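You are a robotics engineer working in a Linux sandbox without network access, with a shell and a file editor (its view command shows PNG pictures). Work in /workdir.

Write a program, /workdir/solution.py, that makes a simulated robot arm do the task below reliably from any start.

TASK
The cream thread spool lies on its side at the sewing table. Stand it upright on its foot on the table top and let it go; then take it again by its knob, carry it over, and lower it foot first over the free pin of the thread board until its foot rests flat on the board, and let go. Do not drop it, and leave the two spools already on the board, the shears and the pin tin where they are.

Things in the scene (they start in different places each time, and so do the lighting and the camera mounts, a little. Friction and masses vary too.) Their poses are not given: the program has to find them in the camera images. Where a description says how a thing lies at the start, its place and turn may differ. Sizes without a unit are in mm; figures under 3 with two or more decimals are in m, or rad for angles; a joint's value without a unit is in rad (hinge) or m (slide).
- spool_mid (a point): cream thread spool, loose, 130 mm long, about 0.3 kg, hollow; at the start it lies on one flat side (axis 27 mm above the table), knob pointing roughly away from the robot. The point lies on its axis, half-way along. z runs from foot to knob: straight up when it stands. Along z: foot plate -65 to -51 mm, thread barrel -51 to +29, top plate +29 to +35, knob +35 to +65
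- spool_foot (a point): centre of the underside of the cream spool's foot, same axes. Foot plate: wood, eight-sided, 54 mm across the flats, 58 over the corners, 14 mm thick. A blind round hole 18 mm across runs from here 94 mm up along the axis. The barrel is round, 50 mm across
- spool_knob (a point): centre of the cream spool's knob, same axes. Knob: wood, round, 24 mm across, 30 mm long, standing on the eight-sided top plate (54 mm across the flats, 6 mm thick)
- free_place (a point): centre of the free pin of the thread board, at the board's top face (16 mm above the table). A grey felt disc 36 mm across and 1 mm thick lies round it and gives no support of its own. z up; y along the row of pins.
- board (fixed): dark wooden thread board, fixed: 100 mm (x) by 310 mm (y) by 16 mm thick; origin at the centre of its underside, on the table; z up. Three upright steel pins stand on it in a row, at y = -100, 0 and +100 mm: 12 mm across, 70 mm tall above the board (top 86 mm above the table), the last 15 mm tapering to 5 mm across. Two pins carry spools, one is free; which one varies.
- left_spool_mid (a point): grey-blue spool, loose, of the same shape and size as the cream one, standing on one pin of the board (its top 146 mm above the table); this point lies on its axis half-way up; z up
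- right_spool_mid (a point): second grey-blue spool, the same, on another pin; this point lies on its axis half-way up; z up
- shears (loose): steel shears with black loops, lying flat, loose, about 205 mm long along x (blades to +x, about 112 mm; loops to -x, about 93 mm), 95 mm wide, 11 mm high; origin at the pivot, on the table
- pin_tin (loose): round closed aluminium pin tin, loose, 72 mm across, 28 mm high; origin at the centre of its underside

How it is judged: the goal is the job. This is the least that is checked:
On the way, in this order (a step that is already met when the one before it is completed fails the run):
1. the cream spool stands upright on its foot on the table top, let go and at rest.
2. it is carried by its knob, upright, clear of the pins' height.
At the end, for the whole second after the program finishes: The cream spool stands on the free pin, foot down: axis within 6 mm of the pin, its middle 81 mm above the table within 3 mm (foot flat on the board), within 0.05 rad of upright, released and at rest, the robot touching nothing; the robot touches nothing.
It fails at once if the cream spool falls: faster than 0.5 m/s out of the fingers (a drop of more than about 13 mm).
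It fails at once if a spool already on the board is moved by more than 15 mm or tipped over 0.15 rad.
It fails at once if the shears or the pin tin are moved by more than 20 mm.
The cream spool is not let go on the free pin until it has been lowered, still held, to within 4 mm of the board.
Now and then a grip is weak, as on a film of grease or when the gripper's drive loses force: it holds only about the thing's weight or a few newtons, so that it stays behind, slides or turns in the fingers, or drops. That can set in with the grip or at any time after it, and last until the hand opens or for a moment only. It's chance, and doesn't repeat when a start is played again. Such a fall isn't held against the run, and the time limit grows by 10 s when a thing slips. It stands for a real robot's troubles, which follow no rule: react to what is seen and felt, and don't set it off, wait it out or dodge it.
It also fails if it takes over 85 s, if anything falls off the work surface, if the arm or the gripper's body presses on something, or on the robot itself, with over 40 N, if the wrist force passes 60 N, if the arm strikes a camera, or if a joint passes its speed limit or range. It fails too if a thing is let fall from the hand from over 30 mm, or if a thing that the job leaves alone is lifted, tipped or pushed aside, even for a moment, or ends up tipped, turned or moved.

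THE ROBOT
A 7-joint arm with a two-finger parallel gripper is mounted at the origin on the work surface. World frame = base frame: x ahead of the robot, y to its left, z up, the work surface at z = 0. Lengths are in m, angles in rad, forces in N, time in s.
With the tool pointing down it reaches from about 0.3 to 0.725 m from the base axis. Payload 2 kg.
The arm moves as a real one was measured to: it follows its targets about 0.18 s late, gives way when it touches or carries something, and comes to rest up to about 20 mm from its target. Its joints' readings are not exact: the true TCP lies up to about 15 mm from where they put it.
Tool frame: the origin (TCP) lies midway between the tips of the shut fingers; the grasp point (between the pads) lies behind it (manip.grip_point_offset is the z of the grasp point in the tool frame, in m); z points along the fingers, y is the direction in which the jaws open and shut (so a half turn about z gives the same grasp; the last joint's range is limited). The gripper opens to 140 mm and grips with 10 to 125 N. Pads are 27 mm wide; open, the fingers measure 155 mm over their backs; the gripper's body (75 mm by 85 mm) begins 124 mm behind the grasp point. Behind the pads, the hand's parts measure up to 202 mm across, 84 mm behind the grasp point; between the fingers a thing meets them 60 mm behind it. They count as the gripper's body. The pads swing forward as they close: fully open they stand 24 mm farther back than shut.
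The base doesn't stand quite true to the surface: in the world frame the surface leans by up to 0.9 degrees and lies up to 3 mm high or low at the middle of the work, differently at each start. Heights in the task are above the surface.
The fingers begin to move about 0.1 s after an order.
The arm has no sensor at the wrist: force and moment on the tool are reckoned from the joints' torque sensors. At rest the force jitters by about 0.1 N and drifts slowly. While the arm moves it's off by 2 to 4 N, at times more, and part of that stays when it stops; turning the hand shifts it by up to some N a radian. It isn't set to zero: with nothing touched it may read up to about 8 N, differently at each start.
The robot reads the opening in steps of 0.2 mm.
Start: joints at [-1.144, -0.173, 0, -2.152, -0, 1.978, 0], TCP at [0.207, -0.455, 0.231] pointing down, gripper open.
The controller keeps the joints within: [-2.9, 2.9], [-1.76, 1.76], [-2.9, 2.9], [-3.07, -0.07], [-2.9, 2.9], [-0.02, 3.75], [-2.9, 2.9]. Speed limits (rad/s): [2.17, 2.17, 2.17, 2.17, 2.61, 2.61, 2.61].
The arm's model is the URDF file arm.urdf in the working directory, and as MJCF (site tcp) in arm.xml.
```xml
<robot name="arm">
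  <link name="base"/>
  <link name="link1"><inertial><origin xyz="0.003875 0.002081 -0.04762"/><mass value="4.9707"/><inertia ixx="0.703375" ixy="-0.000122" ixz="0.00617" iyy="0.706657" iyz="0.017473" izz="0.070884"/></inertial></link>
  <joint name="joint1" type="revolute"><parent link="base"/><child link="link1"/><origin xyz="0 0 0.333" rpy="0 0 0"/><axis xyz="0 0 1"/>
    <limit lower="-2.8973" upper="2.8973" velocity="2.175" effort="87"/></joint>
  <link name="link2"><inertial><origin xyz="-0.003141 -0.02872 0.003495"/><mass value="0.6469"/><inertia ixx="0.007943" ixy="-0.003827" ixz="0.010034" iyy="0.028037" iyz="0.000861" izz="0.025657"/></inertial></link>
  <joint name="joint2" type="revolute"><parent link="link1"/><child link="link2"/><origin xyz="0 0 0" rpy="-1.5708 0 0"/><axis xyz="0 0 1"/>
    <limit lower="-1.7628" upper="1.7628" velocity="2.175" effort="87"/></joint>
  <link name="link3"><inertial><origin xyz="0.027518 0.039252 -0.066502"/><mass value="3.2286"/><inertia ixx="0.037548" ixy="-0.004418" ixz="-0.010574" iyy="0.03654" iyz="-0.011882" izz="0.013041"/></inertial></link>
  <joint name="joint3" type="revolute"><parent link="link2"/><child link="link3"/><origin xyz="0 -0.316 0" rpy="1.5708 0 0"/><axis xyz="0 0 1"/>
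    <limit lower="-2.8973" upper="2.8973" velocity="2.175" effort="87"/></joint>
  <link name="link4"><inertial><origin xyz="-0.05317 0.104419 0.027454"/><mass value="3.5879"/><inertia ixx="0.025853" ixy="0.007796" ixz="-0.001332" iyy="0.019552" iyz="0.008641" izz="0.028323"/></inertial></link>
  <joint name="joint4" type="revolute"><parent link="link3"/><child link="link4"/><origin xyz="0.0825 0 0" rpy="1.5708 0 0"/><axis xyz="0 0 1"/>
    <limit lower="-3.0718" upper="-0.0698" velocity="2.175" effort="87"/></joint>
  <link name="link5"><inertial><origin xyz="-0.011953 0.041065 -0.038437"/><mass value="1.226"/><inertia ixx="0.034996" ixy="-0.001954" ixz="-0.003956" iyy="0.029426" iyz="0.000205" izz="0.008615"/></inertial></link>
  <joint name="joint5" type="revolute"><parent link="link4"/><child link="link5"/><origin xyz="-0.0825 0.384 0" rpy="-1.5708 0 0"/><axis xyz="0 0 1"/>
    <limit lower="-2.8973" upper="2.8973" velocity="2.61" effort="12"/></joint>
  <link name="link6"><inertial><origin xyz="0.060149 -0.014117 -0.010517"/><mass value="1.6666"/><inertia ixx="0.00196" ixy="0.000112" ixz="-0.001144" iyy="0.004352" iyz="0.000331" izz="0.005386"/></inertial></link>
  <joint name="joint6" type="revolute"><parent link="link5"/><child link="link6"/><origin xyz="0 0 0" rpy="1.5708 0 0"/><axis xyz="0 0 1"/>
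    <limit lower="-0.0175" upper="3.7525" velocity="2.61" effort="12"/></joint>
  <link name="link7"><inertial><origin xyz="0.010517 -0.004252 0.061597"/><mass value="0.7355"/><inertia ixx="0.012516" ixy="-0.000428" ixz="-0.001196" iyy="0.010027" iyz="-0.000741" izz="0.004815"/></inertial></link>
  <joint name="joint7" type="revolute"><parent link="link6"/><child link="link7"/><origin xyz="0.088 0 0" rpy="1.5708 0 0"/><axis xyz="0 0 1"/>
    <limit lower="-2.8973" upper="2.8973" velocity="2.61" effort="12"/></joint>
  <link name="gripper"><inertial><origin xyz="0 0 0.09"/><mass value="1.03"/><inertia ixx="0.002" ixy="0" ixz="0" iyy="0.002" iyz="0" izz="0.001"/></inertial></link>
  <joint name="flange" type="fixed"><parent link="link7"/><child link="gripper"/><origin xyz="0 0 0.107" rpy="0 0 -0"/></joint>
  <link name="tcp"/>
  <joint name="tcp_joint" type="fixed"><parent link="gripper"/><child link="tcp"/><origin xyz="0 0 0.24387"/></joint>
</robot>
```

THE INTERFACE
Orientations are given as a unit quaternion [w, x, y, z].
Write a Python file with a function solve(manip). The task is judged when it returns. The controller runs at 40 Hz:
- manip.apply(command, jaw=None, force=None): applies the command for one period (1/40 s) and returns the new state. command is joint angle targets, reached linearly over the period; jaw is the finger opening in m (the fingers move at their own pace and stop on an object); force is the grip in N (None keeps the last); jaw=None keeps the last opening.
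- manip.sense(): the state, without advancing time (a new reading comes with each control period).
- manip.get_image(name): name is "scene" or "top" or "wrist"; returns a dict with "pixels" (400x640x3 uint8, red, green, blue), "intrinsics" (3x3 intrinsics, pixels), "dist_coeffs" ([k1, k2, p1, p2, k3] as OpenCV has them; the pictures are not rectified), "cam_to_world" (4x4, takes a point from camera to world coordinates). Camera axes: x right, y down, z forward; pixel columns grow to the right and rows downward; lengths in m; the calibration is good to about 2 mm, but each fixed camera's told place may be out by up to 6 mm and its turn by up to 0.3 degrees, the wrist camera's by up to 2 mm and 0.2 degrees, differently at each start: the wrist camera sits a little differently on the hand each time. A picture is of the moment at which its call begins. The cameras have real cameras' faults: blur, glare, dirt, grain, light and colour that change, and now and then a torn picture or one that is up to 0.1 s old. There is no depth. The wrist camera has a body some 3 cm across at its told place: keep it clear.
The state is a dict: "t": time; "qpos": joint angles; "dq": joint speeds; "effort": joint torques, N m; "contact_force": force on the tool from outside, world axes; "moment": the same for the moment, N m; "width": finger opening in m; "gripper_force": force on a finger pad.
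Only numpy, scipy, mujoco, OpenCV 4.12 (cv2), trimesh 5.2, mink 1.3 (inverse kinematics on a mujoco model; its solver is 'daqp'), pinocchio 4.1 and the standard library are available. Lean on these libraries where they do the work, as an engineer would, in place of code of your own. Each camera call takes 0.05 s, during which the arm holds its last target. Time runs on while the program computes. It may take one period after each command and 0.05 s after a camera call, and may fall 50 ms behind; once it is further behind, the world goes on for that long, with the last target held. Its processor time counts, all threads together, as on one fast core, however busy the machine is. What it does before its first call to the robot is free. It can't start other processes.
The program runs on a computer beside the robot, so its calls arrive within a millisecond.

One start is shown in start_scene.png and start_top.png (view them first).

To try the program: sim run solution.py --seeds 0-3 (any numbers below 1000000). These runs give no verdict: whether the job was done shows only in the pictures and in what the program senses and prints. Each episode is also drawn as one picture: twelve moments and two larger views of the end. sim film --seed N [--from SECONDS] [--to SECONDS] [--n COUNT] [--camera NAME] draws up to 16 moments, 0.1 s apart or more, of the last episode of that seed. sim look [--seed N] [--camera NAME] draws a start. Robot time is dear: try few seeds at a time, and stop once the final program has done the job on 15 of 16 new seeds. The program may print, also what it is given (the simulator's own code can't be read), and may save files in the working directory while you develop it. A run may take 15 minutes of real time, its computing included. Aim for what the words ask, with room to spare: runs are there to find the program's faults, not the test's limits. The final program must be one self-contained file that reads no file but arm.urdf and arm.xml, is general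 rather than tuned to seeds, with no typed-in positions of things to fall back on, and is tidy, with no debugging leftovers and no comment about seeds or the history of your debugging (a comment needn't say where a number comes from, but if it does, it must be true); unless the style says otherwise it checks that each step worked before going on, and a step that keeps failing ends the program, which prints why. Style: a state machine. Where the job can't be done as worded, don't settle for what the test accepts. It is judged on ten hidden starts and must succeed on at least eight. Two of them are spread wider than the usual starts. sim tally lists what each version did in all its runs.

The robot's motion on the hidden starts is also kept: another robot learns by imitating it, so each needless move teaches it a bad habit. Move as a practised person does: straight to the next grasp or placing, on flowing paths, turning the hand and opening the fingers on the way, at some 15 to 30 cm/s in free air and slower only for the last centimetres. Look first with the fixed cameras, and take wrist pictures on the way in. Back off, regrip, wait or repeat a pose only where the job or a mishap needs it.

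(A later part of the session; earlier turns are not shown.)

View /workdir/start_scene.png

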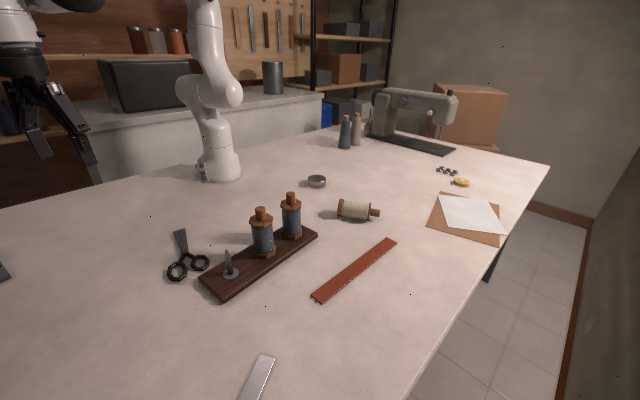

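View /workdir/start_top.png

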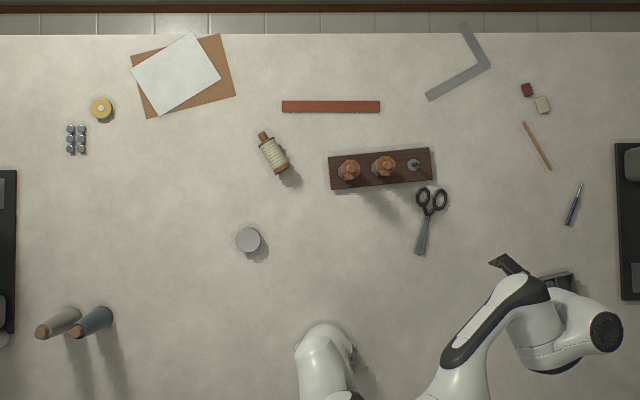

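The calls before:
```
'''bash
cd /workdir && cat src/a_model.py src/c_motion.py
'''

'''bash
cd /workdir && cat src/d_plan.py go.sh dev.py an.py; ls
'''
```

```text
"""Stand the cream spool up, take it again by its knob and set it on the free pin.

The fixed cameras find the things; wrist pictures taken on each way in refine them in the
hand's own frame, which cancels most of the joint readings' error. Job is the state machine.
Poses are 4x4 matrices, lengths are in m and angles in rad.
"""
import itertools
from collections import Counter, deque, namedtuple

import cv2
import mink
import mujoco
import numpy as np
from scipy.interpolate import CubicSpline
from scipy.ndimage import gaussian_filter1d
from scipy.spatial.transform import Rotation

DT = 1 / 40
X, Y, Z = np.eye(3)

# Parts as (material, radius, from z, to z, sides); 0 sides means round.
SPOOL_PARTS = [("wood", 0.027, -0.065, -0.051, 8), ("cream", 0.025, -0.051, 0.029, 0),
               ("wood", 0.027, 0.029, 0.035, 8), ("wood", 0.012, 0.035, 0.065, 0)]
# How the spools on the board are turned is not known, so their plates count as round.
NEIGHBOUR_PARTS = [(material.replace("cream", "blue"), 0.0278 if sides else radius, low, high, 0)
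                   for material, radius, low, high, sides in SPOOL_PARTS]
FELT = ("felt", 0.018, 0.016, 0.017, 0)
PIN = ("steel", 0.006, 0.016, 0.086, 0)
SPOOL_HALF, LYING_HEIGHT, BARREL_WIDTH, KNOB_WIDTH = 0.065, 0.027, 0.050, 0.024
SPOOL_WEIGHT = 2.9
BOARD_HALF = np.array([0.050, 0.155, 0.008])
BOARD_TOP, PIN_TOP, NEIGHBOUR_TOP, TIN_TOP = 0.016, 0.086, 0.146, 0.028
PIN_Y = (-0.1, 0.0, 0.1)
CLEARANCE_ONLY = 1  # geom group that does not block lines of sight

# Rough colours relative to the table's; only the direction of their differences is used.
COLOURS = {"table": (0.9, 0.9, 0.9), "wood": (0.68, 0.42, 0.27), "cream": (0.95, 0.90, 0.74),
           "blue": (0.40, 0.44, 0.50), "board": (0.33, 0.21, 0.17), "felt": (0.60, 0.62, 0.65)}


class Mishap(Exception):
    """A step did not work; the message says what was seen or felt."""


class GiveUp(Exception):
    """The job cannot go on; the message says why."""


# ---------------------------------------------------------------- geometry

def pose(position=(0, 0, 0), rotvec=(0, 0, 0)):
    T = np.eye(4)
    T[:3, :3] = cv2.Rodrigues(np.array(rotvec, float))[0]
    T[:3, 3] = position
    return T


def inv(T):
    return np.linalg.inv(T)


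def shifted(T, offset):
    return pose(offset) @ T


def transform(T, points):
    return points @ T[:3, :3].T + T[:3, 3]


def unit(v):
    return v / np.maximum(np.linalg.norm(v, axis=-1, keepdims=True), 1e-9)


def minus(A, B):
    """Shift and turn (about its own origin, in world axes) that take B to A."""
    return np.r_[A[:3, 3] - B[:3, 3], Rotation.from_matrix(A[:3, :3] @ B[:3, :3].T).as_rotvec()]


def plus(T, step):
    """Inverse of minus."""
    moved = pose(T[:3, 3] + step[:3], step[3:])
    moved[:3, :3] = moved[:3, :3] @ T[:3, :3]
    return moved


def heading(v):
    return np.arctan2(v[1], v[0])


def lean(spool):
    """Angle between the spool's axis and the vertical."""
    return np.arccos(np.clip(spool[2, 2], -1, 1))


def lying(x, y, yaw):
    """Spool on its side with the knob towards yaw; its x axis points down."""
    return pose((x, y, LYING_HEIGHT), yaw * Z) @ pose(rotvec=np.pi / 2 * Y)


def standing(x, y, yaw):
    return pose((x, y, SPOOL_HALF), yaw * Z)


def ring(radius, count, phase=0.0):
    angle = phase + np.arange(count) * 2 * np.pi / count
    return radius * np.c_[np.cos(angle), np.sin(angle), np.zeros(count)]


def corners(radius, sides):
    return ring(radius / np.cos(np.pi / sides), sides, np.pi / sides)


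# ---------------------------------------------------------------- world model

class World:
    """MuJoCo model of the robot and the known things, for lines of sight and clearances."""

    CAMERA_IN_TOOL = (-0.066, 0.009, -0.2235)
    ARM_CAPSULES = [("link1", (0, 0, -0.26, 0, 0, 0), 0.085), ("link3", (0, 0, -0.25, 0, 0, -0.03), 0.07),
                    ("link4", (0, 0, -0.05, 0, 0, 0.05), 0.065), ("link5", (0, 0, -0.26, 0, 0.05, -0.03), 0.06),
                    ("link6", (0, 0, -0.075, 0, 0, 0.005), 0.055), ("link7", (0, 0, -0.04, 0, 0, 0.06), 0.048)]

    def __init__(self):
        spec = mujoco.MjSpec.from_file("arm.xml")
        kind = mujoco.mjtGeom
        count = itertools.count()

        def add(body, group, material, /, **shape):
            body.add_geom(name=f"{group} {material} {next(count)}", **shape)

        def add_part(body, group, part):
            material, radius, low, high, sides = part
            if sides:
                rim = corners(radius, sides)
                mesh = spec.add_mesh(name=f"plate{next(count)}",
                                     uservert=np.r_[rim + low * Z, rim + high * Z].ravel())
                add(body, group, material, type=kind.mjGEOM_MESH, meshname=mesh.name)
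            else:
                add(body, group, material, type=kind.mjGEOM_CYLINDER,
                    size=(radius, (high - low) / 2, 0), pos=(low + high) / 2 * Z)

        def loose(name):
            return spec.worldbody.add_body(name=name, mocap=True)

        for link, ends, radius in self.ARM_CAPSULES:
            add(spec.body(link), link, "robot", type=kind.mjGEOM_CAPSULE, fromto=ends, size=(radius, 0, 0))
        hand, tcp = spec.body("gripper"), spec.site("tcp").pos
        add(hand, "palm", "robot", type=kind.mjGEOM_CYLINDER, size=(0.043, 0.051, 0), pos=0.051 * Z,
            group=CLEARANCE_ONLY)
        add(hand, "core", "robot", type=kind.mjGEOM_BOX, size=(0.022, 0.04, 0.043), pos=0.043 * Z)
        add(spec.worldbody, "table", "table", type=kind.mjGEOM_PLANE, size=(0, 0, 1), group=CLEARANCE_ONLY)
        add(hand, "camera", "robot", type=kind.mjGEOM_SPHERE, size=(0.022, 0, 0),
            pos=tcp + self.CAMERA_IN_TOOL, group=CLEARANCE_ONLY)
        for side in "lr":
            add(loose("pad" + side), "pad", "robot", type=kind.mjGEOM_BOX,
                size=(0.0135, 0.006, 0.034), pos=(0, 0.006, -0.034))
            add(loose("link" + side), "linkage", "robot", type=kind.mjGEOM_BOX,
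                size=(0.016, 0.022, 0.056), pos=(0, 0.016, 0.05))
        for name, parts in (("spool", SPOOL_PARTS), ("other0", NEIGHBOUR_PARTS), ("other1", NEIGHBOUR_PARTS)):
            body = loose(name)
            for part in parts:
                add_part(body, name, part)
        add(loose("board"), "board", "board", type=kind.mjGEOM_BOX, size=BOARD_HALF, pos=BOARD_HALF[2] * Z)
        pin = loose("pin")
        add_part(pin, "felt", FELT)
        add_part(pin, "pin", PIN)

        self.model = spec.compile()
        self.data = mujoco.MjData(self.model)
        self.data.mocap_pos[:] = -10 * Z
        self.names = [self.model.geom(i).name.split() for i in range(self.model.ngeom)]
        # The extra last row serves rays that hit nothing (geom -1).
        self.colours = np.array([COLOURS.get(n[1], [np.nan] * 3) for n in self.names] + [COLOURS["table"]])

    def geoms(self, *groups):
        return [i for i, name in enumerate(self.names) if name[0] in groups]

    def put(self, name, T):
        index = self.model.body(name).mocapid[0]
        self.data.mocap_pos[index] = T[:3, 3]
        mujoco.mju_mat2Quat(self.data.mocap_quat[index], T[:3, :3].ravel())

    def put_board(self, board, free):
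        self.put("board", board)
        self.put("pin", board @ pose(PIN_Y[free] * Y))
        for i, y in enumerate(np.delete(PIN_Y, free)):
            self.put(f"other{i}", board @ pose((0, y, BOARD_TOP + SPOOL_HALF)))

    def put_robot(self, q, width):
        self.data.qpos[:] = q
        self.update()
        tool = pose(self.data.site_xpos[0])
        tool[:3, :3] = self.data.site_xmat[0].reshape(3, 3)
        for side, turn in zip("lr", (0, np.pi)):
            frame = tool @ pose(rotvec=turn * Z)
            self.put("pad" + side, frame @ pose((0, width / 2, -pad_setback(width))))
            self.put("link" + side, frame @ pose((0, 0.013, -0.175), -finger_swing(width) * X))

    def update(self):
        mujoco.mj_kinematics(self.model, self.data)

    def gap(self, a, b):
        return mujoco.mj_geomDistance(self.model, self.data, a, b, 0.1, None)

    def apart(self, these, those, margin):
        """Whether the two lists of geoms are at least margin apart."""
        centre, radius = self.data.geom_xpos, self.model.geom_rbound
        bound = np.linalg.norm(centre[these, None] - centre[those], axis=2) - radius[these, None] - radius[those]
        return all(self.gap(these[i], those[j]) >= margin for i, j in np.argwhere(bound < margin))

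    def cast(self, origin, directions):
        """First geom that each ray meets (-1 for none) and its distance."""
        n = len(directions)
        geom, distance = np.empty(n, np.int32), np.empty(n)
        mujoco.mj_multiRay(m=self.model, d=self.data, pnt=origin.copy(), vec=unit(directions).ravel(),
                           geomgroup=np.array([1, 0, 0, 0, 0, 0], np.uint8), flg_static=1, bodyexclude=-1,
                           geomid=geom, dist=distance, normal=None, nray=n, cutoff=5.0)
        return geom, np.where(geom < 0, np.inf, distance)


def finger_swing(width):
    """Angle of the fingers' parallel links, modelled as 100 mm long."""
    return np.arcsin((width / 2 - 0.005) / 0.1)


def pad_setback(width):
    return 0.1 * (1 - np.cos(finger_swing(width)))


# ---------------------------------------------------------------- motion

TURN_RADIUS = 0.2  # a turn of 1 rad counts as this much path
METRIC = np.repeat([1, TURN_RADIUS], 3)
CRUISE, CREEP, ACCELERATION = 0.27, 0.03, 0.7
JOINT_SPEED = np.array([1.2, 0.95, 1.2, 0.85, 1.4, 1.4, 1.45])
Path = namedtuple("Path", "distance poses joints")


class Kinematics:
    POSTURE = np.array([0, 0.3, 0, -2.0, 0, 2.3, 0])

    def __init__(self):
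        self.model = mujoco.MjModel.from_xml_path("arm.xml")
        self.range = self.model.jnt_range.T.copy()
        self.model.jnt_range[3] -= (0.03, 0.43)  # the elbow may fold far, but is never stretched straight
        self.configuration = mink.Configuration(self.model)
        self.tool_task = mink.FrameTask("tcp", "site", 1.0, 0.3, lm_damping=0.5)
        self.posture_task = mink.PostureTask(self.model, [0, 0, 0.006, 0, 0.002, 0.003, 0.001])
        self.posture_task.set_target(self.POSTURE)
        self.planning_limit = mink.ConfigurationLimit(self.model, min_distance_from_limits=0.15)
        self.tracking_limit = mink.ConfigurationLimit(self.model, min_distance_from_limits=0.1)

    def tool(self, q):
        self.configuration.update(q)
        return self.configuration.get_transform_frame_to_world("tcp", "site").as_matrix()

    def dynamics(self, q, point):
        """The Jacobian of a point of the tool in world axes, and the arm's inertia matrix."""
        J, point = np.zeros((6, 7)), transform(self.tool(q), point)
        mujoco.mj_jac(self.model, self.configuration.data, J[:3], J[3:], point, self.model.body("gripper").id)
        return J, self.configuration.get_inertia_matrix()

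    def _solve(self, T, q, tasks, limit, iterations, tolerance=0.0):
        self.configuration.update(q)
        self.tool_task.set_target(mink.SE3.from_matrix(T))
        for _ in range(iterations):
            step = mink.solve_ik(self.configuration, tasks, 1.0, "daqp", damping=1e-4, limits=[limit])
            self.configuration.integrate_inplace(step, 1.0)
            if np.abs(step).max() < tolerance:
                break
        return self.configuration.q

    def nearest(self, T, q):
        """Joints close to q that put the tool at, or as near as they can to, T."""
        return self._solve(T, q, [self.tool_task], self.tracking_limit, 2)

    def reach(self, T, q, iterations=15, tolerance=0.02):
        """Well-postured joints for T, starting from q, or None if T is out of reach."""
        q = self._solve(T, q, [self.tool_task, self.posture_task], self.planning_limit, iterations, tolerance)
        return q if np.linalg.norm(METRIC * self.tool_task.compute_error(self.configuration)) < 0.002 else None


def rounded(waypoints, spacing=0.012):
    """Distances and poses along straight legs through the waypoints, with the corners rounded off.

    The first and last 20 mm stay straight.
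    """
    corner = [METRIC * minus(T, waypoints[0]) for T in waypoints]
    corner = [corner[0]] + [b for a, b in zip(corner, corner[1:-1]) if np.linalg.norm(b - a) > 0.002] + [corner[-1]]
    legs = np.linalg.norm(np.diff(corner, axis=0), axis=1)
    cut = legs / 2
    cut[[0, -1]] = np.maximum(legs[[0, -1]] - 0.02, legs[[0, -1]] / 3)
    u = np.linspace(0, 1, 20)[:, None]
    points = [corner[0]]
    for i in range(1, len(corner) - 1):
        points.append(corner[i] + (1 - u) ** 2 * cut[i - 1] * unit(corner[i - 1] - corner[i])
                      + u ** 2 * cut[i] * unit(corner[i + 1] - corner[i]))
    points = np.vstack(points + [corner[-1]])
    along = np.r_[0, np.cumsum(np.linalg.norm(np.diff(points, axis=0), axis=1) + 1e-7)]
    distance = np.linspace(0, along[-1], max(4, round(along[-1] / spacing)))
    steps = np.transpose([np.interp(distance, along, column) for column in points.T]) / METRIC
    return distance, [plus(waypoints[0], step) for step in steps]


class Arm:
    """Tracks joint references, making up for the arm's lag, joint friction and sag."""

    # The arm as a delayed spring and damper, roughly fitted to recorded test motions.
    DELAY = 0.065
    JOINT_STIFFNESS, HAND_STIFFNESS = np.diag([57, 40, 62, 21, 95, 43, 21]), np.repeat([300, 21], 3)
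    JOINT_DAMPING, HAND_DAMPING = np.diag([7, 7.5, 8, 5.1, 9.2, 4, 2.2]), np.repeat([23, 2.9], 3)
    HAND_CENTRE = -0.19 * Z
    FRICTION = np.array([0.8, 0.85, 0.65, 0.75, 1.6, 0.85, 0.7])
    TRIM_RATE = 2.0
    # True minus read joint angles, estimated from wrist pictures of resting things.
    READING_OFFSET = np.array([0.008, -0.002, -0.003, -0.013, 0.021, 0.003, -0.016])

    def __init__(self, manip, kinematics):
        self.manip, self.kinematics = manip, kinematics
        self.state = manip.sense()
        self.jaw, self.load = None, 0.0
        self.trim, self.direction = np.zeros(7), np.zeros(7)
        self.forces = deque([np.array(self.state["contact_force"])], maxlen=3)
        self.squeezes = deque([0.0], maxlen=6)
        self.idle_force = self.force
        self.rest_at(self.q)

    @property
    def t(self):
        return self.state["t"]

    @property
    def q(self):
        return self.state["qpos"] + self.READING_OFFSET

    @property
    def width(self):
        return self.state["width"]

    @property
    def tool(self):
        return self.kinematics.tool(self.q)

    @property
    def force(self):
        return np.mean(self.forces, axis=0)

    @property
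    def grips_firmly(self):
        return max(self.squeezes) > 0.6 * GRIP_FORCE

    @property
    def grip_faltered(self):
        """Whether the squeeze has just fallen off."""
        return self.squeezes[-1] < 0.8 * GRIP_FORCE <= self.squeezes[-2]

    @property
    def deviation(self):
        """Where the tool is, relative to where its commands should have brought it by now."""
        return self.tool[:3, 3] - self.kinematics.tool(self.expected)[:3, 3]

    def rest_at(self, q):
        self.reference, self.expected = q.copy(), q.copy()
        self.velocity, self.expected_velocity = np.zeros(7), np.zeros(7)
        self.sent = deque([np.r_[self.t, q]], maxlen=16)

    def step(self, reference, velocity):
        """Run one control period."""
        J, inertia = self.kinematics.dynamics(reference, self.HAND_CENTRE)
        stiffness = self.JOINT_STIFFNESS + J.T * self.HAND_STIFFNESS @ J
        damping = self.JOINT_DAMPING + J.T * self.HAND_DAMPING @ J

        error = self.expected - self.q
        self.trim = np.clip(self.trim + self.TRIM_RATE * DT * error, -0.09, 0.09)
        urge = np.clip((velocity + 3 * error) / 0.04, -0.6, 0.6)
        self.direction += urge - np.abs(urge) * self.direction
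        acceleration = 0.5 * (velocity - self.velocity) / DT
        self.reference, self.velocity = reference, self.velocity + acceleration * DT
        target = reference + np.linalg.solve(stiffness, damping @ velocity + inertia @ acceleration)
        command = target + self.trim + np.linalg.solve(stiffness, self.FRICTION * self.direction + self.load * J[2])
        low, high = self.kinematics.range
        command = np.clip(command, low + 0.05, high - 0.05) - self.READING_OFFSET
        before = self.t
        self.state = self.manip.apply(command, jaw=self.jaw, force=GRIP_FORCE)
        self.forces.append(np.array(self.state["contact_force"]))
        self.squeezes.append(self.state["gripper_force"])

        # Where an arm without friction, sag or contact would be now.
        self.sent.extend([np.r_[self.t - DT + 1e-6, self.sent[-1][1:]], np.r_[self.t, target]])
        times, *targets = np.transpose(self.sent)
        h = DT / 4
        ticks = np.arange(before + h / 2, self.t, h)[-80:] - self.DELAY
        response = h * inv(inertia + h * damping)
        for delayed in np.transpose([np.interp(ticks, times, joint) for joint in targets]):
            self.expected_velocity += response @ (stiffness @ (delayed - self.expected)
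                                                  - damping @ self.expected_velocity)
            self.expected += h * self.expected_velocity

    def stay(self, seconds=DT):
        """Come smoothly to rest and hold still."""
        for _ in range(round(seconds / DT)):
            velocity = 0.5 * self.velocity
            self.step(self.reference + DT * velocity, velocity)

    def set_jaw(self, opening):
        """Work the fingers and return once they have arrived or stopped on something."""
        self.jaw = opening
        widths = []
        while len(widths) < 60 and abs(self.width - opening) > 0.004:
            self.stay()
            widths.append(self.width)
            if len(widths) > 9 and np.ptp(widths[-4:]) < 0.0003:
                break


class Move:
    """Runs along a path, bending it smoothly towards a goal that may be corrected on the way."""

    def __init__(self, arm, path, slow=()):
        """slow lists the stretches, as distances from the end, that are taken at a creep."""
        self.arm, self.path = arm, path
        self.spline = CubicSpline(path.distance, path.joints)
        self.length = path.distance[-1]
        self.position = self.speed = self.haste = 0.0
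        self.corrections = np.zeros((3, 6))

        self.marks = np.linspace(0, self.length, 200)
        limit = np.minimum(CRUISE, 1 / (np.abs(self.spline(self.marks, 1) / JOINT_SPEED).max(axis=1) + 1e-9))
        limit = np.minimum(limit, np.sqrt(5.0 / (np.abs(self.spline(self.marks, 2)).max(axis=1) + 1e-9)))
        left = self.length - self.marks
        for stretch in slow:
            limit = np.minimum(limit, CREEP + 3.0 * np.abs(left - np.clip(left, *stretch)))
        for i in range(len(limit) - 2, -1, -1):
            limit[i] = min(limit[i], np.sqrt(limit[i + 1] ** 2 + 2 * ACCELERATION * self.marks[1]))
        self.limit = limit

    @property
    def remaining(self):
        return self.length - self.position

    @property
    def done(self):
        return self.remaining < 1e-4

    def correct(self, correction):
        self.corrections[0] = correction

    def step(self, stop_short=0.0):
        """Advance one period, slowing so as to stop stop_short before the end."""
        arm = self.arm
        # Time spent on a picture is made up, so that the arm does not slow down for it.
        dt = DT + min(arm.manip.sense()["t"] - arm.t, 2 * DT) * (self.position > 0)
        ahead = max(self.remaining - stop_short, 0)
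        wanted = min(np.interp(self.position, self.marks, self.limit), np.sqrt(ACCELERATION * ahead), ahead / dt)
        if self.haste > 1:
            wanted = min(wanted, self.speed / self.haste)
        self.speed = np.clip(wanted, self.speed - 2 * ACCELERATION * dt, self.speed + ACCELERATION * dt)
        self.position = min(self.position + self.speed * dt, self.length)
        for i in (1, 2):
            self.corrections[i] += (1 - np.exp(-dt / 0.13)) * (self.corrections[i - 1] - self.corrections[i])
        nominal = self.spline(self.position)
        reference = arm.kinematics.nearest(plus(arm.kinematics.tool(nominal), self.corrections[2]), nominal)
        # A correction can ask more of a joint than was planned, and a hurried arm leaves its path.
        velocity = (reference - arm.reference) / dt
        self.haste = np.abs(velocity / (1.1 * JOINT_SPEED)).max()
        velocity /= max(self.haste, 1)
        arm.step(arm.reference + dt * velocity, velocity)
```

```text
# ---------------------------------------------------------------- planning

GRIP_FORCE = 60
BARREL_OPENING, WIDE_OPENING, KNOB_OPENING = 0.078, 0.105, 0.06
OVERRUN = 0.025  # a placing move goes on this far past the expected contact
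SPARE_REACH = 0.01  # kept in hand for the wrist pictures' corrections
KNOB_GRASP = pose(0.040 * Z, np.pi * X)
# In order of preference: whether it is then stood up, tilts in degrees, fingertips' depth past the axis, clearance.
BARREL_GRASPS = [(True, (35, 28, 22, 16, 11), 0.015, 0.02), (False, (0, -20, 20, -35), 0.015, 0.008),
                 (False, (0, -12, 12), 0.006, 0.002)]


def barrel_grasp(tilt, flipped, depth):
    """Tool in the lying spool's frame, leaning over its knob by tilt, with the pads between the plates."""
    along = 0.018 - 0.0135 / np.cos(tilt) - 0.013 * abs(np.tan(tilt))
    return pose(along * Z, (np.pi / 2 + tilt) * Y) @ pose(depth * Z, (0 if flipped else np.pi) * Z)


def levelled(spool):
    """The lying spool's frame, rolled about its axis until x points down."""
    return spool @ pose(rotvec=np.arctan2(-spool[2, 1], -spool[2, 0]) * Z)


def facing(spool, direction):
    """The standing spool's frame, turned about its axis until x points along direction."""
    return spool @ pose(rotvec=heading(direction @ spool[:3, :3]) * Z)


def righted(spool):
    """The nearly upright spool's frame, made quite upright."""
    return pose(spool[:3, 3], heading(spool[:3, 0]) * Z)


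def raised(T, height):
    return shifted(T, max(height - T[2, 3], 0) * Z)


class Planner:
    """Chooses grasps, places and paths that are within reach and clear of everything."""

    def __init__(self, world, kinematics, room, board, free):
        self.world, self.kinematics, self.room = world, kinematics, room
        self.board, self.free = board, free
        self.bulk = world.geoms("linkage", "palm", "camera", "link7", "link6", "link5", "link4")
        self.hand = world.geoms("linkage", "palm", "camera", "link7", "link6")
        self.pads, self.spool = world.geoms("pad"), world.geoms("spool")
        self.tall, self.flat = world.geoms("other0", "other1", "pin"), world.geoms("board")
        self.trunk, (self.table,) = world.geoms("link1", "link3"), world.geoms("table")

    @property
    def pin(self):
        """The free pin's centre at the board's top face."""
        return transform(self.board, np.array([0, PIN_Y[self.free], BOARD_TOP]))

    def supports(self, spool):
        """Whether the spool's height suits a rest on the table or the board at its place."""
        beyond = (np.abs(transform(inv(self.board), spool[:3, 3])) - BOARD_HALF)[:2].max()
        underside = spool[2, 3] - (SPOOL_HALF if lean(spool) < 0.5 else LYING_HEIGHT)
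        return abs(beyond - 0.01) < 0.015 or (underside > BOARD_TOP / 2) == (beyond < 0)

    def room_at(self, points):
        cells = np.round((points[..., :2] - GRID[0, 0, :2]) / CELL).astype(int)
        return self.room[tuple(np.clip(cells, 0, np.array(self.room.shape) - 1).T)]

    def clear(self, q, width, carried, margin):
        """Whether the robot, and the spool if it is carried at the given pose, keep their distance."""
        world = self.world
        world.put_robot(q, width)
        if carried is not None:
            world.put("spool", carried)
        world.update()
        over_things = self.room_at(world.data.geom_xpos[self.bulk]) < world.model.geom_rbound[self.bulk] + 0.03
        moving = self.bulk + self.pads + (self.spool if carried is not None else [])
        return (all(world.gap(self.table, geom) > 0.015 + TIN_TOP * over for geom, over in zip(self.bulk, over_things))
                and world.apart(moving, self.tall, margin) and world.apart(moving, self.flat, 0.002)
                and all(world.gap(self.table, pad) > 0 for pad in self.pads)
                and world.apart(self.hand, self.trunk, 0.02))

    def path(self, q, waypoints, width=None, held=None, margin=0.02, unchecked=0.0):
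        """Path from q through the tool waypoints, or None.

        Given the fingers' width, it is checked for clearance except for its first 20 mm and its
        last unchecked metres; held is the spool's pose in the tool frame.
        """
        self.world.put_board(self.board, self.free)
        distance, poses = rounded([self.kinematics.tool(q)] + waypoints)
        joints = [q]
        for along, T in zip(distance[1:], poses[1:]):
            q = self.kinematics.reach(T, q, iterations=2, tolerance=0.0)
            if q is None or np.abs(q - joints[-1]).max() > 0.25:
                return None
            if width and 0.02 < along <= distance[-1] - unchecked:
                # Straight up or down is allowed even where the start is tight.
                aside = np.linalg.norm(np.delete(METRIC * minus(T, poses[0]), 2))
                if not self.clear(q, width, None if held is None else T @ held, min(margin, aside / 2 - 0.005)):
                    return None
            joints.append(q)
        return Path(distance, poses, np.array(joints))

    def route(self, q, waypoints, heights, *args, **options):
        """Like path, but crossing to the first waypoint at the first height that works."""
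        start, goal = self.kinematics.tool(q), waypoints[-1]
        way = minus(goal, start)
        already_above = np.hypot(*way[:2]) < 0.015 and np.linalg.norm(way[3:]) < 0.3
        if already_above and (path := self.path(q, [raised(goal, start[2, 3] - 0.005), goal], *args, **options)):
            return path
        for height in heights:
            over = [raised(start, height), raised(waypoints[0], height)]
            if path := self.path(q, over + waypoints[1:], *args, **options):
                return path
        return None

    def bare_places(self, room, farthest):
        """Points of the table with that much room round them, and how cramped each one is."""
        places = GRID[::7, ::7].reshape(-1, 3)
        free, radius = self.room_at(places), np.linalg.norm(places, axis=1)
        beyond = np.abs(transform(inv(self.board), places)) - BOARD_HALF
        off_board = np.linalg.norm(np.maximum(beyond[:, :2], 0), axis=1)
        cramped = 3 * np.maximum(0.09 - free, 0) + np.maximum(0.16 - off_board, 0) + np.maximum(radius - 0.62, 0)
        usable = (free > room) & (off_board > 0.1) & (0.4 < radius) & (radius < farthest)
        return places[usable], cramped[usable]

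    def placings(self, spool, upright):
        """Clearly different poses for the spool on bare table, the least roundabout first."""
        places, cost = self.bare_places(0.06, 0.68) if upright else self.bare_places(0.095, 0.6)
        cost += np.linalg.norm((places - spool[:3, 3])[:, :2], axis=1) + 0.4 * np.linalg.norm(places - self.pin, axis=1)
        # The wrist cannot bend far enough to point a low hand straight away from the base.
        bearings = np.radians([b for b in range(-180, 180, 15) if (abs(b) >= 60 if upright else abs(b) <= 90)])
        yaws = heading(places.T)[:, None] + bearings
        rest = standing if upright else lying
        turns = Rotation.from_rotvec(np.outer(yaws, Z)) * Rotation.from_rotvec(minus(rest(0, 0, 0), spool)[3:])
        cost = cost[:, None] + TURN_RADIUS * turns.magnitude().reshape(yaws.shape)
        while np.isfinite(cost).any():
            i, j = np.unravel_index(np.argmin(cost), cost.shape)
            cost[np.linalg.norm(places - places[i], axis=1) < 0.07, j] = np.inf
            yield rest(*places[i, :2], yaws[i, j])

    def place(self, q, held, targets):
        """The first of the targets at which the held spool can be put down, and the path there; or None."""
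        start = self.kinematics.tool(q)
        self.world.put_board(self.board, self.free)
        for target in itertools.islice(targets, 30):
            goal, end = target @ inv(held), q
            above = shifted(goal, 0.055 * Z)
            for T in (plus(start, 0.35 * minus(above, start)), plus(start, 0.7 * minus(above, start)), above, goal):
                end = None if end is None else self.kinematics.reach(T, end)
            if end is None or not self.clear(end, WIDE_OPENING, None, 0.035):
                continue
            waypoints = [above, shifted(goal, -OVERRUN * Z)]
            if path := self.route(q, waypoints, (0.11, 0.18, 0.25), BARREL_WIDTH, held, 0.03, OVERRUN):
                return target, path
        return None

    def set_back(self, q, held):
        """Shortest path to put down the spool that hangs by its knob."""
        start = self.kinematics.tool(q)
        below = (start @ held)[:3, 3] * (1, 1, 0)
        places, _ = self.bare_places(0.06, 0.68)
        places = list(places[np.argsort(np.linalg.norm(places - below, axis=1))[:30:3]])
        for place in [below] * int(self.room_at(below) > 0.045) + places:
            over = shifted(start, place - below)
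            end = shifted(over, (SPOOL_HALF - OVERRUN - (start @ held)[2, 3]) * Z)
            if path := self.route(q, [over, end], (0.0, 0.3), KNOB_WIDTH, held, 0.01, OVERRUN):
                return path
        raise GiveUp("there is nowhere to put the spool back")

    def pick(self, q, spool):
        """A grasp from which the lying spool can be stood up, the path to it and the place.

        Failing that, one from which it can be laid down in a better place.
        """
        for upright, tilts, depth, margin in BARREL_GRASPS:
            for flipped, tilt in itertools.product((False, True), np.radians(tilts)):
                grasp = barrel_grasp(tilt, flipped, depth)
                goal = spool @ grasp
                seed = self.kinematics.POSTURE.copy()
                seed[0] = heading(goal[:3, 3])
                seed[6] = np.clip((seed[0] - heading(goal[:3, 0]) + np.pi) % (2 * np.pi) - np.pi, -2.7, 2.7)
                end = self.kinematics.reach(goal, seed)
                self.world.put_board(self.board, self.free)
                if end is None or not self.clear(end, BARREL_OPENING, None, margin):
                    continue
                if upright and self.kinematics.reach(shifted(goal, SPARE_REACH * unit(goal[:3, 3])), end) is None:
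                    continue
                path = self.route(q, [shifted(goal, 0.11 * Z), goal], (0.1, 0.19, 0.25), BARREL_OPENING, margin=margin)
                if path and (placing := self.place(path.joints[-1], inv(grasp), self.placings(spool, upright))):
                    return grasp, path, placing[0]
        raise GiveUp("the spool lies where no grasp is within reach and clear of the board")

    def to_knob(self, q, spool, width):
        """Path to the standing spool's knob, with the hand turned as little as need be, and the opening."""
        start = self.kinematics.tool(q)
        knob = transform(spool, KNOB_GRASP[:3, 3])
        straddling = np.linalg.norm(start[:3, 3] - spool[:3, 3]) < SPOOL_HALF
        for opening, turn in itertools.product((width, KNOB_OPENING), (0, 0.5, -0.5, 1, -1, 1.5, -1.5)):
            goal = pose(knob, (heading(start[:3, 1]) + np.pi / 2 + turn) * Z) @ pose(rotvec=np.pi * X)
            if straddling and not turn:
                path = self.path(q, [goal], opening, margin=0.006)
            else:
                path = self.route(q, [shifted(goal, 0.07 * Z), goal], (0.18, 0.22), opening, margin=0.006)
            if path and self.clear(path.joints[-1], opening, None, 0.006):
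                return path, opening
        raise GiveUp("the standing spool's knob is out of reach")

    def to_pin(self, q, held):
        """Path that carries the upright spool above the pins' height and down the free pin.

        It arrives with the jaws along the row, where the wrist camera sees both ends of the board.
        """
        start = self.kinematics.tool(q)
        goal = pose(self.pin + SPOOL_HALF * Z, heading(self.board[:3, 0]) * Z) @ inv(held)
        tip = goal[2, 3] + PIN_TOP - BOARD_TOP
        low, high = tip + 0.045, tip + NEIGHBOUR_TOP - PIN_TOP + 0.045
        descent = [raised(goal, tip - 0.005), shifted(goal, -OVERRUN * Z)]
        if np.hypot(*(start - goal)[:2, 3]) < 0.02:
            if path := self.path(q, [raised(start, tip + 0.02), raised(goal, tip + 0.03)] + descent):
                return path
        front = shifted(goal, -0.11 * self.board[:3, 0])
        for corners_and_heights in (((start, low), (goal, low)), ((start, low), (goal, high), (goal, low)),
                                    ((start, high), (goal, high), (goal, low)),
                                    ((start, low), (front, low), (goal, low)),
                                    ((start, high), (front, high), (goal, low)),
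                                    ((start, low), (start, high), (goal, high), (goal, low))):
            waypoints = [raised(*corner) for corner in corners_and_heights] + descent
            if path := self.path(q, waypoints, KNOB_WIDTH, held, 0.02, OVERRUN + PIN_TOP + 0.015):
                return path
        raise GiveUp("the free pin is out of reach")

    def rise(self, q, height):
        """Path straight up, drawing in towards the base only if the reach demands it."""
        start = self.kinematics.tool(q)
        for inwards in (0.0, 0.3, 1.0):
            if path := self.path(q, [shifted(start, height * (Z - inwards * unit(start[:3, 3] * (1, 1, 0))))]):
                return path
        raise GiveUp("the hand cannot rise from here")


cat src/*.py > solution.py; cat solution.py devtail.py $INJ > dev.py
for s in "$@"; do sim run dev.py --seeds $s | grep -v '^1 run\|printed:' | sed 's/peaks.*limit)://; s/  */ /g; s/drawn, picture: .workdir.//; s/ of it while the program computed/ cpu/' | tr '\n' '|'; echo; mv data/last.pk data/run_$s.pk; done
"""Stand the cream spool up, take it again by its knob and set it on the free pin.

The fixed cameras find the things; wrist pictures taken on each way in refine them in the
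hand's own frame, which cancels most of the joint readings' error. Job is the state machine.
Poses are 4x4 matrices, lengths are in m and angles in rad.
"""
import itertools
from collections import Counter, deque, namedtuple

import cv2
import mink
import mujoco
import numpy as np
from scipy.interpolate import CubicSpline
from scipy.ndimage import gaussian_filter1d
from scipy.spatial.transform import Rotation

DT = 1 / 40
X, Y, Z = np.eye(3)

# Parts as (material, radius, from z, to z, sides); 0 sides means round.
SPOOL_PARTS = [("wood", 0.027, -0.065, -0.051, 8), ("cream", 0.025, -0.051, 0.029, 0),
               ("wood", 0.027, 0.029, 0.035, 8), ("wood", 0.012, 0.035, 0.065, 0)]
# How the spools on the board are turned is not known, so their plates count as round.
NEIGHBOUR_PARTS = [(material.replace("cream", "blue"), 0.0278 if sides else radius, low, high, 0)
                   for material, radius, low, high, sides in SPOOL_PARTS]
FELT = ("felt", 0.018, 0.016, 0.017, 0)
PIN = ("steel", 0.006, 0.016, 0.086, 0)
SPOOL_HALF, LYING_HEIGHT, BARREL_WIDTH, KNOB_WIDTH = 0.065, 0.027, 0.050, 0.024
SPOOL_WEIGHT = 2.9
BOARD_HALF = np.array([0.050, 0.155, 0.008])
< truncated lines 271-1423 >
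...     patience.check("the spool cannot be lined up with the pin")
            move.step(0.0 if entering else tip + 0.008)
            self.check_grip(firm=move.remaining > tip + 0.05)
            if touch.felt(4.0 if miss[2] < 0.005 else 8.0) and move.remaining < tip + 0.03:
                break
            if move.done:
                raise Mishap("the board was not felt")
        touch.rest()
        # A firm stop well down the pin is the board, even if the knob has slid in the fingers.
        if miss[2] > 0.025:
            self.pin_misses += 1
            raise Mishap(f"the spool stopped {1000 * miss[2]:.0f} mm above the board")
        self.say(f"the foot met the board {1000 * miss[2]:+.1f} mm from the height seen")
        return self.release

    def release(self):
        """Let go, rise clear and check that the spool stands on the pin."""
        self.let_go(KNOB_OPENING)
        track = Track(self.world, SPOOL, righted(self.spool), STANDING_SIGMA, good=0.5)
        move, patience = Move(self.arm, self.planner.rise(self.arm.reference, 0.06)), Patience(self.arm, 1.0)
        while not (move.done and track.sightings):
            if not track.steady and (picture := self.glance()):
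                track.update(picture)
            move.step()
            if move.done:
                patience.check("the spool is not seen standing on the pin")
        if not self.on_pin(track.pose):
            raise Mishap("the spool does not stand on the pin")
        self.arm.stay(0.15)
        return None

    def recover(self):
        """Stop, and choose the way on by whether and how the spool is still held."""
        arm = self.arm
        arm.stay(0.2)
        if self.held is None or arm.width < self.grip_width - GRIP_GIVE:
            self.held, arm.load = None, 0.0
            return self.find_again
        slipped = self.moved_in_hand(self.look("wrist"))
        if slipped is not None:
            self.held = slipped
        if self.grip_width == KNOB_WIDTH:
            return self.thread_on_pin if slipped is None and arm.grips_firmly else self.set_back
        if not arm.grips_firmly and lean(arm.tool @ self.held) > 1.2:
            self.target = self.spool
        return self.put_down

    def set_back(self):
        """Stand the loosely held spool on the table, so as to take its knob afresh."""
        self.lower_to_table(self.planner.set_back(self.arm.reference, self.held), careful=False)
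        self.let_go(BARREL_OPENING)
        return self.find_again

    def find_again(self):
        """Find where the spool has come to rest, moving the hand out of the way only if need be."""
        arm = self.arm
        arm.set_jaw(BARREL_OPENING)
        for retreat in (None, lambda q: self.planner.rise(q, max(0.22 - arm.tool[2, 3], 0.03)),
                        lambda q: self.planner.route(q, [self.home, self.home], (0.25,))):
            if retreat and (path := retreat(arm.reference)):
                move = Move(arm, path)
                while not move.done:
                    move.step()
                    self.check_force()
            arm.stay(0.25)
            if (spool := self.resting_spool()) is not None:
                self.spool = spool
                if self.on_pin(spool) and self.seated:
                    return None
                return self.take_knob if lean(spool) < 0.5 else self.take_barrel
        raise Mishap("the spool is not seen lying or standing anywhere")

    # ------------------------------------------------------------ senses

    def look(self, camera):
        state, shot = self.manip.sense(), self.manip.get_image(camera)
        q = state["qpos"] + Arm.READING_OFFSET
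        self.world.put_robot(q, state["width"])
        if self.held is not None:
            SPOOL.put(self.world, self.kinematics.tool(q) @ self.held)
        if camera != "wrist":
            return Picture(shot)
        return Picture(shot, self.kinematics.tool(q) @ inv(self.kinematics.tool(state["qpos"])))

    def glance(self):
        """A wrist picture, if it is time for another."""
        if self.arm.t - self.last_picture < PICTURE_INTERVAL:
            return None
        self.last_picture = self.arm.t
        return self.look("wrist")

    def on_pin(self, spool):
        off = spool[:3, 3] - self.planner.pin - SPOOL_HALF * Z
        return np.hypot(*off[:2]) < 0.02 and abs(off[2]) < 0.015 and lean(spool) < 0.1

    def resting_spool(self):
        """The spool's pose if some camera shows it twice in the same place, or None."""
        found = []
        for camera in ("wrist", "scene", "top"):
            picture = self.look(camera)
            upright = [standing(*self.spool[:2, 3], 0), pose(self.planner.pin + SPOOL_HALF * Z)]
            fits = [fit(self.world, picture, SPOOL, T @ pose(rotvec=yaw * Z), STANDING_SIGMA)
                    for T in upright for yaw in (0, 0.26, 0.52)]
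            fits += [find_spool(self.world, picture, *case) for case in itertools.product((0, 1), (0, BOARD_TOP))]
            fits = [Fit(T, quality * self.planner.supports(T)) for T, quality in fits]
            found.append((better(*fits), camera))
            if found[-1][0].quality > 0.85:
                break
        first, camera = max(found, key=lambda item: item[0].quality)
        if first.quality < 0.7:
            return None
        self.arm.stay(0.15)
        second = fit(self.world, self.look(camera), SPOOL, first.pose,
                     STANDING_SIGMA if lean(first.pose) < 0.5 else LYING_SIGMA * (1, 1, 1, 1, 8, 1))
        still = np.linalg.norm(minus(second.pose, first.pose)[:3]) < 0.008
        return second.pose if still and second.quality > GOOD_FIT else None

    def moved_in_hand(self, picture):
        """The spool's pose in the tool frame if it has slid or turned far in the fingers, or None."""
        tool = self.arm.tool
        result = fit(self.world, picture, SPOOL, tool @ self.held, SLIPPING_SIGMA, (6, 3, 2))
        if result.quality < 0.5 and self.grip_width == BARREL_WIDTH:
            result = better(result, best_spool(self.world, picture, tool @ self.held @ SLIPS, SLIPPING_SIGMA, 2))
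        held = inv(tool) @ result.pose
        slide, turn = np.split(minus(held, self.held), 2)
        moved = abs(slide[0]) > 0.008 or slide[2] > 0.016 or np.linalg.norm(turn) > 0.17
        return held if moved and result.quality > GOOD_FIT else None

    def watch_spool(self, picture):
        """Follow how the spool sits in the fingers. A slip must show twice, as a picture may be torn."""
        if self.resettled and self.arm.grips_firmly:
            result = fit(self.world, picture, SPOOL, self.arm.tool @ self.held, RESETTLED_SIGMA, (5, 3, 2))
            if result.quality > GOOD_FIT:
                self.held, self.resettled = inv(self.arm.tool) @ result.pose, False
        self.slips_seen = 0 if self.moved_in_hand(picture) is None else self.slips_seen + 1
        if self.slips_seen == 2:
            self.slips_seen = 0
            raise Mishap("the spool moved in the fingers")

    def check_force(self):
        if np.linalg.norm(self.arm.force - self.arm.idle_force) > 25:
            self.arm.rest_at(self.arm.q)
            self.arm.trim *= 0.5
            raise Mishap("the hand met something")

    def check_grip(self, firm):
        if self.arm.width < self.grip_width - GRIP_GIVE:
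            raise Mishap("the spool slipped out of the fingers")
        if firm and not self.arm.grips_firmly:
            raise Mishap("the grip went weak")
        if self.arm.grip_faltered and not self.resettled:
            self.say("the grip faltered")
            self.resettled = True
            # A slide along the line of sight hardly shows in the pictures, so allow for one.
            if self.grip_width == KNOB_WIDTH:
                self.held = shifted(self.held, 0.005 * Z)
        self.check_force()

    # ------------------------------------------------------------ actions

    def close_in(self, path, track, aim, sight, gate):
        """Run the path to aim(spool pose), looking over its last sight metres.

        The hand enters the last gate metres only once the spool is seen.
        """
        arm = self.arm
        move, patience, seen = Move(arm, path, slow=[(0, 0)]), Patience(arm, 3.0), False
        while True:
            if move.remaining < sight and (move.remaining > 0.008 or not seen) and (picture := self.glance()):
                track.update(picture)
                seen = seen or track.steady
            goal = aim(track.pose)
            move.correct(minus(goal, path.poses[-1]))
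            move.step(0.0 if seen else 0.01 if track.sightings else gate)
            self.check_force()
            if move.remaining < gate + 0.002:
                patience.check("the hand does not reach the spool" if seen else "the spool is not seen there")
            if move.done and np.linalg.norm(minus(goal, arm.tool)[:3]) < 0.003:
                return

    def grip(self, width, spool):
        """Close on the part that is width across, and note how the spool sits in the fingers."""
        arm = self.arm
        self.spool, self.grip_width = spool, width
        arm.set_jaw(0.0)
        if not -GRIP_GIVE < arm.width - width < 0.008:
            raise Mishap(f"the fingers closed to {1000 * arm.width:.0f} mm, not {1000 * width:.0f} mm")
        if not arm.grips_firmly:
            raise Mishap("the grip is weak")
        # The pads centre the spool between them and square its axis to themselves.
        held = inv(arm.tool) @ spool
        held = plus(held, held[1, 2] * np.r_[0, 0, 0, np.cross(Y, held[:3, 2])] - held[1, 3] * np.eye(6)[1])
        seen = fit(self.world, self.look("wrist"), SPOOL, arm.tool @ held, GRIPPED_SIGMA, (3, 2))
        nudge = minus(inv(arm.tool) @ seen.pose, held)[:3] * (seen.quality > GOOD_FIT)
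        self.held, arm.load = shifted(held, np.clip(nudge, -0.002, 0.002)), SPOOL_WEIGHT
        self.last_picture, self.resettled = arm.t, False

    def lower_to_table(self, path, careful):
        """Run the path, which ends OVERRUN too low, until the spool is felt to touch.

        If careful, a slip on the way or a grip that is weak from the outset is a mishap.
        """
        move, touch = Move(self.arm, path, slow=[(0, OVERRUN + 0.005)]), Touch(self.arm)
        while not (touch.felt(3.0) and move.remaining < OVERRUN + 0.03):
            # In a weak grip the spool slides up on landing, so that little is felt.
            if move.done or (move.remaining < OVERRUN - 0.004 and not self.arm.grips_firmly):
                self.arm.stay(0.2)
                break
            near = 0.012 < move.remaining - OVERRUN < 0.07
            if careful and (near or self.resettled) and (picture := self.glance()):
                self.watch_spool(picture)
            move.step()
            self.check_grip(firm=careful and move.position < 0.08)
        touch.rest()
        self.say(f"put down with its middle at {1000 * (self.arm.tool @ self.held)[2, 3]:.0f} mm")

    def let_go(self, opening):
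        self.spool, self.held, self.arm.load = self.arm.tool @ self.held, None, 0.0
        self.seated = self.on_pin(self.spool)
        self.arm.set_jaw(opening)


def solve(manip):
    cv2.setNumThreads(1)
    try:
        Job(manip).run()
        print("Done: the cream spool stands on the free pin.")
    except GiveUp as reason:
        print(f"Giving up: {reason}")

import pickle as _pk, traceback as _tb
_solve=solve; _fit=fit; _L=dict(steps=[],ims=[],fits=[]); _step=Arm.step
def fit(world,picture,shape,guess,sigma,reaches=(8,4,2)):
    r=_fit(world,picture,shape,guess,sigma,reaches)
    _L['fits'].append(dict(im=picture.idx,free=getattr(shape,'free',None),guess=guess,sigma=np.array(sigma),reaches=reaches,pose=r.pose,q=r.quality,mp=world.data.mocap_pos.copy(),mq=world.data.mocap_quat.copy(),qpos=world.data.qpos.copy())); return r
_pi=Picture.__init__
def _pinit(s,shot,*a): _pi(s,shot,*a); s.idx=len(_L['ims'])-1
Picture.__init__=_pinit
def _st(s,*a,**k): _step(s,*a,**k); _L['steps'][-1]+=[s.reference.copy(),s.expected.copy(),s.trim.copy()]
Arm.step=_st
class _M:
    def __init__(s,m): s.m=m; s.sense=m.sense
    def apply(s,c,jaw=None,force=None):
        r=s.m.apply(c,jaw=jaw,force=force); _L['steps'].append([np.array(c),r]); return r
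    def get_image(s,n):
        st=s.m.sense(); r=s.m.get_image(n); _L['ims'].append((n,st,r)); return r
def solve(manip):
    try: _solve(_M(manip))
    except Exception: print(_tb.format_exc())
    finally: _pk.dump(_L,open('data/last.pk','wb'))
import os,sys,pickle
from solution import *
np.set_printoptions(precision=1,suppress=True,linewidth=190)
k=Kinematics(); w=World()
def load(s): return pickle.load(open(f'data/run_{s}.pk','rb'))
def restore(f): w.data.mocap_pos[:]=f['mp'];w.data.mocap_quat[:]=f['mq'];w.data.qpos[:]=f['qpos']
def shape(f): return SPOOL if f['free'] is None else BoardShape(f['free'])
if __name__=='__main__':
  L=load(sys.argv[1]); mode=sys.argv[2]; a,b=map(float,sys.argv[3:5]); n=int(sys.argv[5]) if len(sys.argv)>5 else 1
  if mode=='m':
    for c,s,ref,ex,tr in [x for x in L['steps'] if a<=x[1]['t']<=b][::n]:
        T=k.tool(s['qpos']+Arm.READING_OFFSET); e=minus(T,k.tool(ex)); print('%.2f'%s['t'],T[:3,3]*1e3,'v%.0f'%(1e3*np.linalg.norm(k.dynamics(s['qpos'],0*Z)[0][:3]@s['dq'])),e[:3]*1e3,'%.1f°'%np.degrees(np.linalg.norm(e[3:])),s['contact_force'],'%.1f %.0f'%(s['width']*1e3,s['gripper_force']))
  else:
    out={}
    for f in L['fits']:
        nm,s,im=L['ims'][f['im']]
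        if not a<=s['t']<=b: continue
        H=inv(k.tool(f['qpos']))@f['pose']
        if mode=='f': print('%.2f'%s['t'],nm,f['free'],'q%.2f'%f['q'],(f['pose'][:3,3] if f['free'] is None else transform(f['pose'],PIN_Y[f['free']]*Y))*1e3,f['pose'][:3,2]*57.3,*(('| hand',H[:3,3]*1e3,H[:3,2]*57.3) if f['free'] is None else ()))
        else:
            o=out.setdefault(f['im'],cv2.resize(im['pixels'][...,::-1],None,fx=2,fy=2)); p=Picture(im,k.tool(f['qpos'])@inv(k.tool(s['qpos'])) if nm=='wrist' else np.eye(4)); restore(f); sh=shape(f); T=f['pose']; sh.put(w,T); w.update()
            P=transform(T,sh.edges(transform(inv(T),p.origin))[:,:3]); g,d=w.cast(p.origin,P-p.origin)
            for u in p.project(P[d>np.linalg.norm(P-p.origin,axis=1)-.001]): cv2.circle(o,tuple(int(x) for x in (u+.5)*2),0,(255,255,0),-1)
            cv2.putText(o,'%.2f'%s['t'],(410,220),0,.7,(0,0,255),2)
    if out:
        o=[x[190:590,int(os.environ.get("X0",400)):][:,:480] for x in out.values()][::n]; o+=[o[0]*0]*(-len(o)%4)
        cv2.imwrite('m.png',np.vstack([np.hstack(o[i:i+4]) for i in range(0,len(o),4)]))
a.png
a.txt
an.py
arm.urdf
arm.xml
b.png
c.txt
cal.py
data
dev.py
devtail.py
ed.py
go.sh
gr.py
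id2.py
id3.py
id4.py
id5.py
id6.py
ikp.py
inj.py
inj.txt
inj2.py
ld.py
lint.py
looks
m.png
m2.png
pics
plant.npy
plant.py
probe.py
probe2.py
solution.py
sp.py
src
start_scene.png
start_top.png
t1.py
t10.py
t11.py
t2.py
t3.py
t4.py
t5.py
t6.py
t7.py
t8.py
t9.py
```

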